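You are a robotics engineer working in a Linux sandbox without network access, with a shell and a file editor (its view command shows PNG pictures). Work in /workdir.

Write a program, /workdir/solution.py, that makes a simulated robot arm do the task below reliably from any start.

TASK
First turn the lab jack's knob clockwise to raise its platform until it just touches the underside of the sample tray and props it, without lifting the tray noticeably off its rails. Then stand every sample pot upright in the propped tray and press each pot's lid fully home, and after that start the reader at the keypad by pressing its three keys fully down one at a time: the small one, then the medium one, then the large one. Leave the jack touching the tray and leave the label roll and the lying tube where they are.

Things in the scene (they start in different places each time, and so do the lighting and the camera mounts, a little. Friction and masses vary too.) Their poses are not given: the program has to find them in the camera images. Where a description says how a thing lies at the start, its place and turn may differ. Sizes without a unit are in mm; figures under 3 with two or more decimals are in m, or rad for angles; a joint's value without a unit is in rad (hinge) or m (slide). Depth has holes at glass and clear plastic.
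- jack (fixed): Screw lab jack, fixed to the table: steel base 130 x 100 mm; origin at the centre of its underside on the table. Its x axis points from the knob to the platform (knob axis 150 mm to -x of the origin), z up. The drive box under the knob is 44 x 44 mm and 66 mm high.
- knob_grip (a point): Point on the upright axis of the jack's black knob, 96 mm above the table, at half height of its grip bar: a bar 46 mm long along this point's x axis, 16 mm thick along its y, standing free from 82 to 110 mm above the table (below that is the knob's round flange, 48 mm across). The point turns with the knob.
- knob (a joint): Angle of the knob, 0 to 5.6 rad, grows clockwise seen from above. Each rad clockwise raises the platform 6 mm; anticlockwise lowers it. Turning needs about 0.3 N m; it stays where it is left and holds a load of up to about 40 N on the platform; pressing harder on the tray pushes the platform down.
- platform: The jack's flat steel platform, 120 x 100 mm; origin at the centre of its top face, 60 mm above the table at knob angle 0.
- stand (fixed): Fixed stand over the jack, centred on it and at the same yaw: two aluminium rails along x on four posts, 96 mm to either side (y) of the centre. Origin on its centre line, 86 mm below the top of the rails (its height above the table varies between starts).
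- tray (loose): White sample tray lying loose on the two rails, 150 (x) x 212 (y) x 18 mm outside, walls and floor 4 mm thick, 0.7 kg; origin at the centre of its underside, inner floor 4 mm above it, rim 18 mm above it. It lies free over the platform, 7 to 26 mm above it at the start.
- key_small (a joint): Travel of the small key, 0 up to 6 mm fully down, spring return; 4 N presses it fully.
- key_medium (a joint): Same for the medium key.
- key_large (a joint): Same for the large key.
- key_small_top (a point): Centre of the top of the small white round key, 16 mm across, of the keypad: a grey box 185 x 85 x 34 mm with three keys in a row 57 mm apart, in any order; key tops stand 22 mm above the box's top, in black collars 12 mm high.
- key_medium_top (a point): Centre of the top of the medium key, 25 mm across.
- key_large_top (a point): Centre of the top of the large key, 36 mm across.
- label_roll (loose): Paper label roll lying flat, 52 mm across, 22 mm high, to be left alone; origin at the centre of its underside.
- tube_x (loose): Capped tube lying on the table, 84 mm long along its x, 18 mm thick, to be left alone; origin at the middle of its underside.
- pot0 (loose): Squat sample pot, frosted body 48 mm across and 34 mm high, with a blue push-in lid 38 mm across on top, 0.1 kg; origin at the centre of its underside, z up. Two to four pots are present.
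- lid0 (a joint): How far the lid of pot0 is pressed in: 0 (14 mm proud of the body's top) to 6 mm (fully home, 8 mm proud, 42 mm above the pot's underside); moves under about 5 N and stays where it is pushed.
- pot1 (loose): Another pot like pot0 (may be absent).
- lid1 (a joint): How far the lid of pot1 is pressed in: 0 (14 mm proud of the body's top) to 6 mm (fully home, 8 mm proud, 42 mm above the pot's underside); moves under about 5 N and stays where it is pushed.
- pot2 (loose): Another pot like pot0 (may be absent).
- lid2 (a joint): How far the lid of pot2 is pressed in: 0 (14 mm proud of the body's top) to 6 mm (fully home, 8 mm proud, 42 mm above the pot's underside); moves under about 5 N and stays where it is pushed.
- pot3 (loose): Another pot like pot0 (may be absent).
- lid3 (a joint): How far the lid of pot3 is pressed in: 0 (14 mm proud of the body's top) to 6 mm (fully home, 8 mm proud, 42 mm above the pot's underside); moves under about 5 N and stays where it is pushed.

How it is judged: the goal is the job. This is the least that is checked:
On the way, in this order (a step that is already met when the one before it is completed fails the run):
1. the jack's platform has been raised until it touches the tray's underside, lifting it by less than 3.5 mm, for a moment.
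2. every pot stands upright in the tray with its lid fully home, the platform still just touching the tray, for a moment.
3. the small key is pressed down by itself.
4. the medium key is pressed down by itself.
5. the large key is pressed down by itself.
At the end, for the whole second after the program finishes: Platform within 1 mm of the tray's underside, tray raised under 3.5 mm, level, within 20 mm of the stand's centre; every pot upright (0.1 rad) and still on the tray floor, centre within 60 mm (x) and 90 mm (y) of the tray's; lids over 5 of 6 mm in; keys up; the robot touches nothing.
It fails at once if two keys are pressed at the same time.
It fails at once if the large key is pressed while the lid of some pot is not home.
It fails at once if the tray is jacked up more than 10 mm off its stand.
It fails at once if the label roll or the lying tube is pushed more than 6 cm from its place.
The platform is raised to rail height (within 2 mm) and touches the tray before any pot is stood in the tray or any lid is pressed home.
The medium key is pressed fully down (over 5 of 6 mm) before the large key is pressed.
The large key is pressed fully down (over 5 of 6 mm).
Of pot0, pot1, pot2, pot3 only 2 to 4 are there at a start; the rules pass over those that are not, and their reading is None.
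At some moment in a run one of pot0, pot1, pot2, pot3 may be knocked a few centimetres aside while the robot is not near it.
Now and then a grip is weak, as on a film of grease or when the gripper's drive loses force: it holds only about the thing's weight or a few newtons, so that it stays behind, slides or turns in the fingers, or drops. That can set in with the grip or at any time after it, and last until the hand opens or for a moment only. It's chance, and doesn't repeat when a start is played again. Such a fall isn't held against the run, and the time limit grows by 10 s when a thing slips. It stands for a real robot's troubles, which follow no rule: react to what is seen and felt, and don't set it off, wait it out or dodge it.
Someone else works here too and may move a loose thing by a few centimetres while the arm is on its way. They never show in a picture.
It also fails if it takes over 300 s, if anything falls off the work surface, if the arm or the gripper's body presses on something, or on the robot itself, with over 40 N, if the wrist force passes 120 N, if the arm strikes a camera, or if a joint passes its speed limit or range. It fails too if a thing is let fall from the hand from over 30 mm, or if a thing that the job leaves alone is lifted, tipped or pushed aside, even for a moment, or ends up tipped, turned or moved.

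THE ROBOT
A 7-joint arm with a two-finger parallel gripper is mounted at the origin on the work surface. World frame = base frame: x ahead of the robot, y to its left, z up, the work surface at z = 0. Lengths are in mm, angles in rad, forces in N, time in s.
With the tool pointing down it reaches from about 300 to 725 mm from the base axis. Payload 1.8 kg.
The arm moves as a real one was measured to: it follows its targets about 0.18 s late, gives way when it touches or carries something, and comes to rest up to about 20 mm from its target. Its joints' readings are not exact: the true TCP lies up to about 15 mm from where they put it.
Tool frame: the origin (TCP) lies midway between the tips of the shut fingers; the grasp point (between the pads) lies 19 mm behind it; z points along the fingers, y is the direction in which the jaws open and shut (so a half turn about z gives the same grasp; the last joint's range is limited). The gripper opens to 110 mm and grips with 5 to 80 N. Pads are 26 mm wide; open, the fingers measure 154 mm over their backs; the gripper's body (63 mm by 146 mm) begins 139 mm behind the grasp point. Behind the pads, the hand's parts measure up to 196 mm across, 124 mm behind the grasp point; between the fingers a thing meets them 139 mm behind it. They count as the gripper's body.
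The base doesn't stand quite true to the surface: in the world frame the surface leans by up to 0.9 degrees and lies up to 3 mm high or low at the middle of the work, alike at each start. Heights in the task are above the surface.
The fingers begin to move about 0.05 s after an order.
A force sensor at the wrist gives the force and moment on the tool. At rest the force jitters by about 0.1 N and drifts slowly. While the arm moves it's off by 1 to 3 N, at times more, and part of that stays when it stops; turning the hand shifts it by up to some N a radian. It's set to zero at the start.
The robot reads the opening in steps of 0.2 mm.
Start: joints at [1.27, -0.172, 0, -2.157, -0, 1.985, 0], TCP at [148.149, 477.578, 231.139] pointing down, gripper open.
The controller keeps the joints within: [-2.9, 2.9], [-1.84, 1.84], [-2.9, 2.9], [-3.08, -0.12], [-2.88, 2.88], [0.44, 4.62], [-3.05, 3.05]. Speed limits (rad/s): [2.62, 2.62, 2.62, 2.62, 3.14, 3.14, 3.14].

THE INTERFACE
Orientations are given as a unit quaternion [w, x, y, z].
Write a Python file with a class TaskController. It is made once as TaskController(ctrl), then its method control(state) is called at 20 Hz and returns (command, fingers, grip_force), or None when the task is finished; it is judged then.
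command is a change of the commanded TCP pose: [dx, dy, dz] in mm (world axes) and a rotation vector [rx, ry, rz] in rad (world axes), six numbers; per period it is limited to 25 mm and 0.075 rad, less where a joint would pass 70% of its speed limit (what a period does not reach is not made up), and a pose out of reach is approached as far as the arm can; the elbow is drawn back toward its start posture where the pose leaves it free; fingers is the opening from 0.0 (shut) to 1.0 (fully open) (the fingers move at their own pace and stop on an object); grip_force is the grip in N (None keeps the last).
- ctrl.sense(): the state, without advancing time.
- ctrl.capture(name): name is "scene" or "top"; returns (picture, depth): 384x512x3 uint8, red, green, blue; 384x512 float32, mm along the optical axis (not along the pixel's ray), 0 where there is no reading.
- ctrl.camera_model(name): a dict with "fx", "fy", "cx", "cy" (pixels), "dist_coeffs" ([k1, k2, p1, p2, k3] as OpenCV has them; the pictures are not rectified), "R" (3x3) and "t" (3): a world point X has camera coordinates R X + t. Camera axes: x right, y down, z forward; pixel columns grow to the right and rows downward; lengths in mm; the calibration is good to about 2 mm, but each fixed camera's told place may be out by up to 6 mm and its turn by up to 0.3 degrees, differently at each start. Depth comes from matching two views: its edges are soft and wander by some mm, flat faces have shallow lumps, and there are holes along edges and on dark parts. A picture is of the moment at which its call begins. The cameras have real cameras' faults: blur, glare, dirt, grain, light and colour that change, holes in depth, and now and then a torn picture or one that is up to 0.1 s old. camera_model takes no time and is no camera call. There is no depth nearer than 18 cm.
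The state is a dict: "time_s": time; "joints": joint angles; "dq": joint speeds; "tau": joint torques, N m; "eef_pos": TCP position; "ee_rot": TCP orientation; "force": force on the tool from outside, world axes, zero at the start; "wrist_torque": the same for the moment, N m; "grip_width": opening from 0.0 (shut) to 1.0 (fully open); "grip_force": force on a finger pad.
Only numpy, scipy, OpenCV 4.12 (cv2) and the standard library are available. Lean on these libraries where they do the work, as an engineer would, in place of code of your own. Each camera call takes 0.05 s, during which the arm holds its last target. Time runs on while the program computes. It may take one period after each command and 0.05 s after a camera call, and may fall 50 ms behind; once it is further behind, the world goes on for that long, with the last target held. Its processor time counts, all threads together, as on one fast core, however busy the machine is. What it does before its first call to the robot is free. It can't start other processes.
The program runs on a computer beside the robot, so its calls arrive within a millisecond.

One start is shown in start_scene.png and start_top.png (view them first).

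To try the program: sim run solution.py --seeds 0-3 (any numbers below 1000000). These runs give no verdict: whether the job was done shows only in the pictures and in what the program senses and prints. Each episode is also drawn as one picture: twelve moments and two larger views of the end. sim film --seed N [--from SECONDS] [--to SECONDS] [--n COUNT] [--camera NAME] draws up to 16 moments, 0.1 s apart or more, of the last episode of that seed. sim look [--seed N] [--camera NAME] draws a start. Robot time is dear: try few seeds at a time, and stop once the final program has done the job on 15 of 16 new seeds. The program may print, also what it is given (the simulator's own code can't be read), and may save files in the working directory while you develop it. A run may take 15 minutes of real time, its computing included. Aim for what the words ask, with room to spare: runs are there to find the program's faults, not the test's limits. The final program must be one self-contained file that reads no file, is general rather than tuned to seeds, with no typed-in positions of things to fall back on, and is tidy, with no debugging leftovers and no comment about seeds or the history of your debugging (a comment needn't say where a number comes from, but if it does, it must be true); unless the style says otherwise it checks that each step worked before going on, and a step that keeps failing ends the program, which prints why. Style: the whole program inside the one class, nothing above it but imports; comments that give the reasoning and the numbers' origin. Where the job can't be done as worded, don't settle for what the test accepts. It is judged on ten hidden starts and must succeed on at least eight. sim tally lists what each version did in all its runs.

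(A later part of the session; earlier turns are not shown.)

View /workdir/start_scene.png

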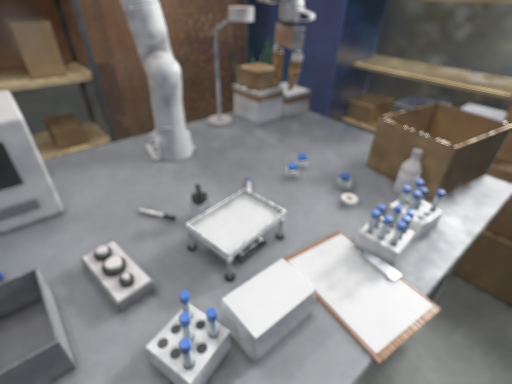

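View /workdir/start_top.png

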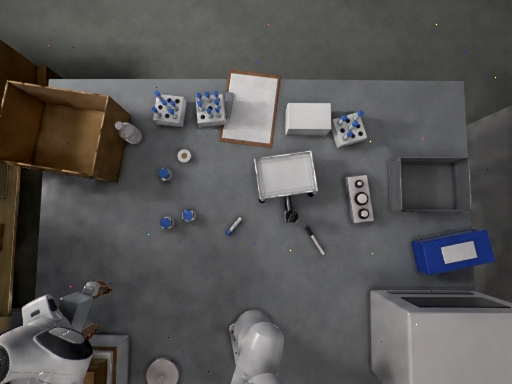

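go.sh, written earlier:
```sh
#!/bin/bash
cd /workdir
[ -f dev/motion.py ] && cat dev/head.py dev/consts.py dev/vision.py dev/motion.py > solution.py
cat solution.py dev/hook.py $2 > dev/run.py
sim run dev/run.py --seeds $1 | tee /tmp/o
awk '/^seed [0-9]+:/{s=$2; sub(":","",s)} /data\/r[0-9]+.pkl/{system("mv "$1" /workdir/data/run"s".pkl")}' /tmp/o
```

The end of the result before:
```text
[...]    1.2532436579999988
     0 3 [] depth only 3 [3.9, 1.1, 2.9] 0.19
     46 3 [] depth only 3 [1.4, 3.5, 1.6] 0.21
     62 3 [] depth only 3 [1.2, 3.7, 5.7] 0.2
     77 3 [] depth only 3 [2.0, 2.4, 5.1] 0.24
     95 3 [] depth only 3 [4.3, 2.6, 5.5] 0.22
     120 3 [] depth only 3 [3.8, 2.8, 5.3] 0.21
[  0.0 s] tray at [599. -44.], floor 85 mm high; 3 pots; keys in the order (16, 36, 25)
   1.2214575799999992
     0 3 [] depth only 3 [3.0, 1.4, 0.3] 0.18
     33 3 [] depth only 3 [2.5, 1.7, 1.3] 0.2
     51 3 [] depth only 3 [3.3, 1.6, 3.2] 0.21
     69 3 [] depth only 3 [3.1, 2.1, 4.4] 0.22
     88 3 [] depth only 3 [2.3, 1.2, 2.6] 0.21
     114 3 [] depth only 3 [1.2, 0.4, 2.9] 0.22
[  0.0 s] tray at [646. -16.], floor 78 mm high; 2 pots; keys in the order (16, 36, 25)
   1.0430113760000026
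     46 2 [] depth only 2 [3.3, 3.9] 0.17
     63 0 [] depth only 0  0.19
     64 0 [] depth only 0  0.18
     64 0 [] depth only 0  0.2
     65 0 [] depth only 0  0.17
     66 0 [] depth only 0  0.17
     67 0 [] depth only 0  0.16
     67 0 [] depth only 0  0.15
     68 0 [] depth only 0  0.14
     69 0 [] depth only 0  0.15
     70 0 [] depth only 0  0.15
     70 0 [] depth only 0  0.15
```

```bash
cd /workdir; cat > dev/lay.py <<'E'
    def _job(s):
        s._start_servo(); s._survey(); yield
        pots=yield from s._look()
        s.fake=True
        print('lay',(yield from s._stand_up(pots[-1]))); yield from s._let_go(); s.fake=False
        for k in range(2):
            pots=yield from s._look(); print([(p.upright,p.xy.round()) for p in pots])
            f=[p for p in pots if not p.upright]
            if not f: break
            print('way',s._lid_direction(s.view,f[0]))
            print('stand',(yield from s._stand_up(f[0])),s.state['joints'].round(2),(s.goal[:3]-s.state['eef_pos']).round(1)); yield from s._let_go()
        pots=yield from s._look(); print([(p.upright,p.xy.round()) for p in pots])
    def _lid_direction(s,a,b):
        return None if s.fake else super()._lid_direction(a,b)
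E
dev/go.sh 12-14 dev/lay.py | grep -v pkl
```

```text
seed 12: ran (54.04 s, 0.74 s of it while the program computed)
  peaks (forces smoothed over 0.04 s; joint_speed as a share of its limit): {'wrist_N': 2.68, 'joint_speed': 0.55}; upsets: ['pot1 knocked at 16.7 s']
  printed:
    [  0.0 s] tray at [612. -38.], floor 85 mm high; 4 pots; keys in the order (36, 25, 16)
    [  8.7 s] hand offset [-4.5  7.2 -6.1] mm
       pick yaw 0.42 tip [581.4 257.   28.2] w 43.6
    [ 22.0 s] pot set down +9.6 mm from the expected height
    lay None
    [(True, array([442., 252.])), (True, array([469., 420.])), (True, array([542., 393.])), (False, array([296., 295.]))]
    way 2.8186283344483396
    [ 30.5 s] hand offset [-2.9  3.   1. ] mm
       pick yaw -0.32 tip [304.2 293.8  19.2] w 44.8
    [ 46.8 s] pot set down +4.5 mm from the expected height
    stand None [ 1.31  0.35 -0.11 -2.31 -1.17  2.22 -0.65] [-0.9 -0.5  0. ]
    [(True, array([366., 393.])), (True, array([442., 251.])), (True, array([469., 420.])), (True, array([541., 393.]))]
    [(True, array([366., 394.])), (True, array([442., 252.])), (True, array([469., 420.])), (True, array([542., 393.]))]
seed 13: ran (47.62 s, 0.77 s of it while the program computed)
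  peaks (forces smoothed over 0.04 s; joint_speed as a share of its limit): {'wrist_N': 2.61, 'joint_speed': 0.5}; upsets: ['pot0 was moved 32 mm at 6.7 s']
  printed:
    [  0.0 s] tray at [674.  31.], floor 84 mm high; 4 pots; keys in the order (16, 25, 36)
    [  9.2 s] hand offset [-4.1  6.7 -9. ] mm
       pick yaw 0.5 tip [620.7 340.5  28.1] w 43.1
    [ 20.4 s] pot set down +14.6 mm from the expected height
    lay None
    [(True, array([446., 383.])), (True, array([479., 232.])), (True, array([554., 220.])), (False, array([283., 302.]))]
    way 1.8284652523472897
    [ 28.3 s] hand offset [-1.1  0.3  3. ] mm
       pick yaw 1.83 tip [285.6 293.8  22.6] w 44.0
    [ 41.4 s] pot set down -8.2 mm from the expected height
    stand None [ 1.03 -0.69 -1.79 -2.79  0.55  2.8  -2.22] [-0.4  0.   0. ]
    [(True, array([422., -47.])), (True, array([446., 383.])), (True, array([479., 232.])), (True, array([554., 220.]))]
    [(True, array([422., -47.])), (True, array([446., 383.])), (True, array([479., 232.])), (True, array([554., 220.]))]
seed 14: ran (52.01 s, 0.76 s of it while the program computed)
  peaks (forces smoothed over 0.04 s; joint_speed as a share of its limit): {'wrist_N': 3.03, 'joint_speed': 0.51}
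  printed:
    [  0.0 s] tray at [ 627. -111.], floor 86 mm high; 4 pots; keys in the order (36, 25, 16)
    [  9.0 s] hand offset [-11.6   9.7  -7.1] mm
       pick yaw 0.41 tip [626.4 269.6  27.9] w 43.8
    [ 22.4 s] pot set down +9.7 mm from the expected height
    lay None
    [(True, array([418., 385.])), (True, array([483., 201.])), (True, array([492., 337.])), (False, array([290., 293.]))]
    way 1.9389921597561528
    [ 30.1 s] hand offset [-10.9   4.2   1.9] mm
       pick yaw 1.94 tip [292.2 284.7  22.5] w 45.5
    [ 45.7 s] pot set down -1.7 mm from the expected height
    stand None [ 0.4   0.55 -0.11 -1.96 -0.51  1.76  2.7 ] [1.3 0.3 0. ]
    [(True, array([418., 385.])), (True, array([421., -30.])), (True, array([483., 201.])), (True, array([492., 337.]))]
    [(True, array([418., 385.])), (True, array([421., -30.])), (True, array([483., 201.])), (True, array([492., 337.]))]
seed 12 drawn, picture: /workdir/pics/film_33_12.png
seed 13 drawn, picture: /workdir/pics/film_33_13.png
seed 14 drawn, picture: /workdir/pics/film_33_14.png
3 run
```

View /workdir/pics/film_33_13.png

```bash
cd /workdir; dev/go.sh 11-16 | grep -v -E "drawn|pkl|felt-seen \[.*F|key pressed"
```

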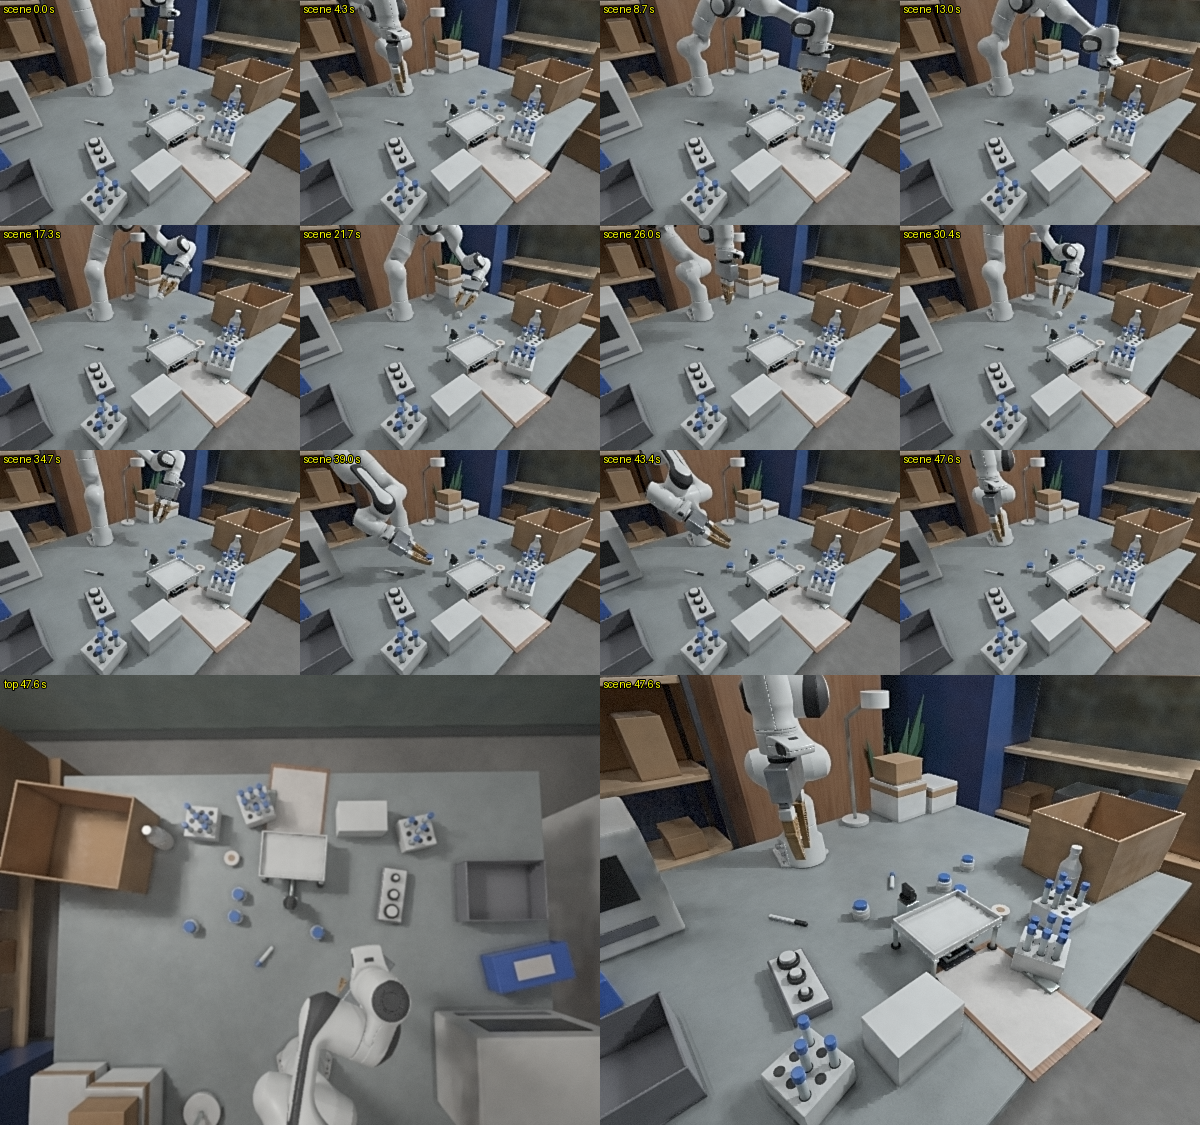

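```text
seed 11: ran (115.78 s, 0.68 s of it while the program computed)
  peaks (forces smoothed over 0.04 s; joint_speed as a share of its limit): {'wrist_N': 15.77, 'joint_speed': 0.55}; upsets: ['pot2 knocked at 25.6 s']
  printed:
    [  0.0 s] tray at [646. -16.], floor 77 mm high; 2 pots; keys in the order (16, 36, 25)
    [  5.7 s] hand offset [-10.8   3.3  -2.9] mm
    [ 18.2 s] platform raised 10.9 mm, tray lifted 0.89 mm
       KNOB axis felt-seen [ 0.3 -3.1] r 1.8 seen in tray [154.1   2.3]
    [ 22.5 s] hand offset [-8.9  6.7 -8.1] mm
    [ 24.8 s] pots [(True, [450.0, 227.0]), (True, [487.0, 322.0])]
    [ 28.6 s] hand offset [-13.9   0.   -2.7] mm
    [ 30.1 s] pot at [450. 227.]: it has been moved
    [ 33.3 s] pots [(True, [486.0, 236.0]), (True, [487.0, 322.0])]
       pick yaw -1.93 tip [486.5 236.1  16.7] w 44.8
    [ 46.3 s] pot set down +0.6 mm from the expected height
    [ 49.2 s] pots [(True, [486.0, 322.0]), (True, [33.0, 37.0])]
    [ 53.5 s] hand offset [-16.7  -0.7  -6.8] mm
       pick yaw -1.99 tip [485.8 322.6  16.6] w 44.5
    [ 65.4 s] pot set down +4.4 mm from the expected height
    [ 68.6 s] pots [(True, [33.0, 40.0]), (True, [-27.0, -47.0])]
    [ 78.3 s] press: first +0.8 stop -6.2 force 15.1
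    [ 86.9 s] press: first +0.8 stop -4.9 force 15.0
    [ 89.4 s] pots [(True, [32.0, 40.0]), (True, [-28.0, -48.0])]
    [ 89.4 s] sag -0.67
    [ 93.1 s] hand offset [-1.8  8.4 -4. ] mm
    [100.0 s] press: first -0.9 stop -6.9 force 10.0
    [107.2 s] press: first +1.2 stop -4.9 force 9.8
    [113.2 s] press: first -0.4 stop -5.7 force 9.7
    [114.5 s] done
seed 12: ran (169.97 s, 1.12 s of it while the program computed)
  peaks (forces smoothed over 0.04 s; joint_speed as a share of its limit): {'wrist_N': 15.37, 'joint_speed': 0.44}; upsets: ['pot1 knocked at 16.7 s']
  printed:
    [  0.0 s] tray at [612. -38.], floor 85 mm high; 4 pots; keys in the order (36, 25, 16)
    [  5.8 s] hand offset [-1.2  7.7 -2.1] mm
    [ 23.3 s] platform raised 21.3 mm, tray lifted 1.06 mm
       KNOB axis felt-seen [ 3.4 -3.5] r 4.3 seen in tray [155.1   4. ]
    [ 26.8 s] hand offset [-0.8  9.6 -6. ] mm
    [ 28.8 s] pots [(True, [442.0, 252.0]), (True, [469.0, 420.0]), (True, [541.0, 393.0]), (True, [579.0, 256.0])]
    [ 33.1 s] hand offset [-4.9  7.7 -5.9] mm
       pick yaw 0.59 tip [579.4 255.4  16.4] w 44.5
    [ 44.7 s] pot set down +2.1 mm from the expected height
    [ 47.4 s] pots [(True, [442.0, 252.0]), (True, [469.0, 420.0]), (True, [542.0, 393.0]), (True, [32.0, 39.0])]
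    [ 51.4 s] hand offset [-4.5  5.3 -0.9] mm
       pick yaw 0.71 tip [442.3 251.7  16.5] w 44.5
    [ 65.0 s] pot set down -8.9 mm from the expected height
    [ 68.1 s] pots [(True, [469.0, 421.0]), (True, [542.0, 393.0]), (True, [32.0, 39.0]), (True, [-29.0, -48.0])]
    [ 73.0 s] hand offset [-8.1  7.4 -8.1] mm
       pick yaw -1.29 tip [542.3 393.5  16.4] w 43.3
    [ 84.4 s] pot set down +4.7 mm from the expected height
    [ 87.3 s] pots [(True, [469.0, 421.0]), (True, [31.0, 40.0]), (True, [-31.0, 38.0]), (True, [-29.0, -48.0])]
    [ 92.1 s] hand offset [-7.1  4.3 -2. ] mm
       pick yaw 1.11 tip [469.  421.4  16.2] w 43.8
    [106.0 s] pot set down -0.1 mm from the expected height
    [108.9 s] pots [(True, [31.0, 39.0]), (True, [37.0, -46.0]), (True, [-30.0, 38.0]), (True, [-28.0, -48.0])]
    [118.2 s] press: first +2.5 stop -6.1 force 15.0
    [126.2 s] press: first +2.9 stop -5.2 force 14.6
    [133.6 s] press: first +1.7 stop -5.5 force 14.9
    [140.9 s] press: first +3.5 stop -4.8 force 14.8
    [143.2 s] pots [(True, [31.0, 39.0]), (True, [37.0, -47.0]), (True, [-30.0, 37.0]), (True, [-29.0, -48.0])]
    [143.2 s] sag -0.60
    [147.1 s] hand offset [ 3.3 13.2 -5.1] mm
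    [154.5 s] press: first -0.9 stop -8.6 force 9.8
    [160.9 s] press: first -1.6 stop -8.8 force 9.7
    [167.3 s] press: first -2.9 stop -9.6 force 10.0
    [168.7 s] done
seed 13: ran (178.32 s, 1.17 s of it while the program computed)
  peaks (forces smoothed over 0.04 s; joint_speed as a share of its limit): {'wrist_N': 15.58, 'joint_speed': 0.53}; upsets: ['pot0 was moved 32 mm at 3.7 s', 'pot0 knocked at 58.9 s']
  printed:
    [  0.0 s] tray at [674.  31.], floor 84 mm high; 4 pots; keys in the order (16, 25, 36)
    [  5.8 s] hand offset [ 1.5  7.4 -1. ] mm
       KNOB axis felt-seen [4.3 0.9] r -3.3 seen in tray [155.7   4.8]
    [ 24.2 s] knob: the wrist is wound up, gripping anew
    [ 35.4 s] platform raised 21.7 mm, tray lifted 1.17 mm
       KNOB axis felt-seen [4.3 0.6] r -3.4 seen in tray [155.7   4.8]
    [ 38.9 s] hand offset [ 1.2 10.8 -7.2] mm
    [ 41.2 s] pots [(True, [446.0, 384.0]), (True, [479.0, 232.0]), (True, [554.0, 220.0]), (True, [621.0, 341.0])]
    [ 45.3 s] hand offset [-2.3  7.2 -5.8] mm
       pick yaw -2.23 tip [553.8 220.6  16.6] w 44.5
    [ 56.5 s] pot set down +5.5 mm from the expected height
    [ 59.5 s] pots [(True, [446.0, 383.0]), (True, [479.0, 232.0]), (True, [621.0, 341.0]), (True, [30.0, -7.0])]
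    [ 63.4 s] hand offset [-1.4  5.5 -3.8] mm
       pick yaw 0.71 tip [479.2 231.6  16.4] w 44.5
    [ 75.5 s] pot set down +5.5 mm from the expected height
    [ 78.9 s] pots [(True, [446.0, 384.0]), (True, [621.0, 341.0]), (True, [30.0, -6.0]), (True, [-31.0, -47.0])]
    [ 83.7 s] hand offset [-4.5  7.3 -7.1] mm
       pick yaw -2.1 tip [620.9 341.9  16.8] w 44.5
    [ 96.7 s] pot set down +4.7 mm from the expected height
    [ 99.8 s] pots [(True, [446.0, 383.0]), (True, [30.0, -8.0]), (True, [-29.0, 38.0]), (True, [-31.0, -47.0])]
    [104.5 s] hand offset [-2.7  4.5 -3.9] mm
       pick yaw -1.72 tip [446.1 383.5  16.2] w 44.8
    [116.6 s] pot set down +3.5 mm from the expected height
    [119.6 s] pots [(True, [33.0, 61.0]), (True, [30.0, -7.0]), (True, [-29.0, 39.0]), (True, [-32.0, -47.0])]
    [128.8 s] press: first +3.0 stop -3.3 force 15.0
    [135.8 s] press: first +3.1 stop -3.1 force 14.9
    [142.9 s] press: first +3.3 stop -2.7 force 14.7
    [149.7 s] press: first +5.5 stop -1.9 force 14.7
    [152.2 s] pots [(True, [33.0, 61.0]), (True, [30.0, -7.0]), (True, [-28.0, 39.0]), (True, [-30.0, -47.0])]
    [152.2 s] sag -0.13
    [156.0 s] hand offset [ 7.8 13.2 -5. ] mm
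    [163.0 s] press: first -0.5 stop -6.0 force 9.7
    [169.7 s] press: first -0.6 stop -6.7 force 9.9
    [175.6 s] press: first -1.4 stop -7.5 force 9.9
    [176.9 s] done
seed 14: ran (177.13 s, 0.98 s of it while the program computed)
  peaks (forces smoothed over 0.04 s; joint_speed as a share of its limit): {'wrist_N': 15.88, 'joint_speed': 0.49}; upsets: ['pot3 knocked at 52.5 s']
  printed:
    [  0.0 s] tray at [ 627. -111.], floor 86 mm high; 4 pots; keys in the order (36, 25, 16)
    [  6.3 s] hand offset [-4.  12.8 -3. ] mm
       KNOB axis felt-seen [-1.6 -3.5] r 0.4 seen in tray [-148.4    1.9]
    [ 22.1 s] knob: the wrist is wound up, gripping anew
    [ 31.8 s] platform raised 19.5 mm, tray lifted 0.88 mm
       KNOB axis felt-seen [-1.4 -3.7] r 2.4 seen in tray [-148.4    1.9]
    [ 35.3 s] hand offset [-3.5 14.9 -6.1] mm
    [ 37.3 s] pots [(True, [418.0, 385.0]), (True, [483.0, 201.0]), (True, [492.0, 337.0]), (True, [625.0, 268.0])]
    [ 41.1 s] hand offset [-10.1   8.   -1.7] mm
       pick yaw 0.72 tip [483.1 201.1  16.5] w 44.8
    [ 52.2 s] pot set down +2.0 mm from the expected height
    [ 55.2 s] pots [(True, [417.0, 385.0]), (True, [492.0, 337.0]), (True, [602.0, 288.0]), (True, [31.0, 44.0])]
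    [ 59.8 s] hand offset [-13.    9.3  -6.1] mm
       pick yaw 0.81 tip [602.2 288.2  16.2] w 44.5
    [ 75.2 s] pot set down +1.8 mm from the expected height
    [ 78.0 s] pots [(True, [418.0, 385.0]), (True, [492.0, 338.0]), (True, [-29.0, -39.0]), (True, [31.0, 45.0])]
    [ 82.4 s] hand offset [-13.1   6.5  -1.9] mm
       pick yaw 0.62 tip [491.8 338.2  16.5] w 44.8
    [ 95.0 s] pot set down +0.3 mm from the expected height
    [ 97.8 s] pots [(True, [418.0, 385.0]), (True, [-30.0, 45.0]), (True, [-29.0, -40.0]), (True, [31.0, 44.0])]
    [102.4 s] hand offset [-13.6   5.   -2.8] mm
       pick yaw -1.71 tip [417.9 385.1  16. ] w 44.8
    [116.1 s] pot set down +2.4 mm from the expected height
    [119.1 s] pots [(True, [-30.0, 46.0]), (True, [-29.0, -39.0]), (True, [32.0, 46.0]), (True, [28.0, -39.0])]
    [128.0 s] press: first +2.9 stop -3.7 force 15.1
    [135.0 s] press: first +1.9 stop -4.0 force 15.0
    [142.1 s] press: first +2.9 stop -3.0 force 15.3
    [149.1 s] press: first +2.3 stop -3.2 force 15.0
    [151.3 s] pots [(True, [-31.0, 46.0]), (True, [-29.0, -39.0]), (True, [31.0, 46.0]), (True, [27.0, -38.0])]
    [151.3 s] sag -0.10
    [155.2 s] hand offset [ 2.7 15.8 -3. ] mm
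    [162.3 s] press: first +1.3 stop -5.3 force 10.0
    [168.3 s] press: first -0.0 stop -6.0 force 9.7
    [174.5 s] press: first -0.9 stop -6.8 force 10.0
    [175.8 s] done
seed 15: ran (112.94 s, 0.59 s of it while the program computed)
  peaks (forces smoothed over 0.04 s; joint_speed as a share of its limit): {'wrist_N': 15.68, 'joint_speed': 0.42}; upsets: ['pot3 knocked at 37.6 s']
  printed:
    [  0.0 s] tray at [599.  42.], floor 86 mm high; 2 pots; keys in the order (16, 25, 36)
    [  5.3 s] hand offset [-5.5  6.8 -2. ] mm
    [ 23.1 s] platform raised 20.6 mm, tray lifted 0.97 mm
       KNOB axis felt-seen [-1.1 -4.3] r 1.3 seen in tray [148.   -1.6]
    [ 26.6 s] hand offset [-5.3 10.4 -6. ] mm
    [ 28.6 s] pots [(True, [482.0, 410.0]), (True, [592.0, 241.0])]
    [ 32.9 s] hand offset [-7.2  6.4 -6.9] mm
       pick yaw 0.83 tip [592.2 241.   16.4] w 44.5
    [ 44.6 s] pot set down +3.6 mm from the expected height
    [ 47.4 s] pots [(True, [530.0, 382.0]), (True, [31.0, 40.0])]
    [ 52.1 s] hand offset [-10.9   5.   -4. ] mm
       pick yaw 0.54 tip [530.  382.   16.6] w 44.8
    [ 65.3 s] pot set down +1.9 mm from the expected height
    [ 68.4 s] pots [(True, [30.0, 40.0]), (True, [-30.0, -47.0])]
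    [ 77.6 s] press: first +2.3 stop -4.2 force 15.0
    [ 85.9 s] press: first +4.2 stop -2.9 force 14.8
    [ 88.2 s] pots [(True, [31.0, 40.0]), (True, [-30.0, -47.0])]
    [ 88.2 s] sag -0.01
    [ 91.7 s] hand offset [ 2.4 12.7 -3.1] mm
    [ 98.0 s] press: first -0.1 stop -6.6 force 10.1
    [105.1 s] press: first +0.2 stop -5.6 force 9.7
    [110.3 s] press: first +2.0 stop -4.6 force 9.9
    [111.6 s] done
seed 16: ran (149.66 s, 0.91 s of it while the program computed)
  peaks (forces smoothed over 0.04 s; joint_speed as a share of its limit): {'wrist_N': 15.49, 'joint_speed': 0.53}; upsets: ['pot1 was moved 20 mm at 3.3 s']
  printed:
    [  0.0 s] tray at [601. -51.], floor 88 mm high; 3 pots; keys in the order (16, 36, 25)
    [  5.8 s] hand offset [-6.3  1.7 -3.1] mm
       KNOB axis felt-seen [ 2.7 -4.1] r -3.0 seen in tray [149.   -2.1]
    [ 23.8 s] knob: the wrist is wound up, gripping anew
    [ 37.0 s] platform raised 25.7 mm, tray lifted 0.98 mm
       KNOB axis felt-seen [ 2.7 -4.2] r -1.5 seen in tray [149.   -2.1]
    [ 40.5 s] hand offset [-6.8  1.5 -4. ] mm
    [ 42.4 s] pots [(True, [443.0, 208.0]), (True, [463.0, 325.0]), (True, [582.0, 217.0])]
    [ 46.5 s] hand offset [-11.5  -3.6  -4.9] mm
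       pick yaw 0.62 tip [582.5 216.4  16.4] w 44.5
    [ 58.2 s] pot set down +3.3 mm from the expected height
    [ 60.8 s] pots [(True, [443.0, 208.0]), (True, [463.0, 325.0]), (True, [32.0, 38.0])]
    [ 64.6 s] hand offset [-9.  -5.8 -2.8] mm
       pick yaw -1.87 tip [443.3 208.   16.6] w 44.8
    [ 76.1 s] pot set down +7.0 mm from the expected height
    [ 79.1 s] pots [(True, [463.0, 325.0]), (True, [32.0, 38.0]), (True, [-27.0, -49.0])]
    [ 83.5 s] hand offset [-11.5  -7.8  -1.9] mm
       pick yaw 0.92 tip [463.  325.1  16.5] w 44.8
    [ 97.0 s] pot set down +2.4 mm from the expected height
    [ 99.8 s] pots [(True, [32.0, 39.0]), (True, [-29.0, 38.0]), (True, [-27.0, -48.0])]
    [108.9 s] press: first +2.9 stop -2.6 force 14.8
    [115.6 s] press: first +4.0 stop -1.7 force 15.0
    [122.6 s] press: first +4.4 stop -1.1 force 14.8
    [124.7 s] pots [(True, [30.0, 38.0]), (True, [-30.0, 37.0]), (True, [-28.0, -48.0])]
    [124.7 s] sag -0.35
    [128.4 s] hand offset [-2.5  7.3 -4.1] mm
    [135.4 s] press: first +0.1 stop -5.8 force 9.9
    [141.5 s] press: first -1.0 stop -7.3 force 9.9
    [147.1 s] press: first -0.2 stop -6.5 force 10.0
    [148.4 s] done
6 run
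```

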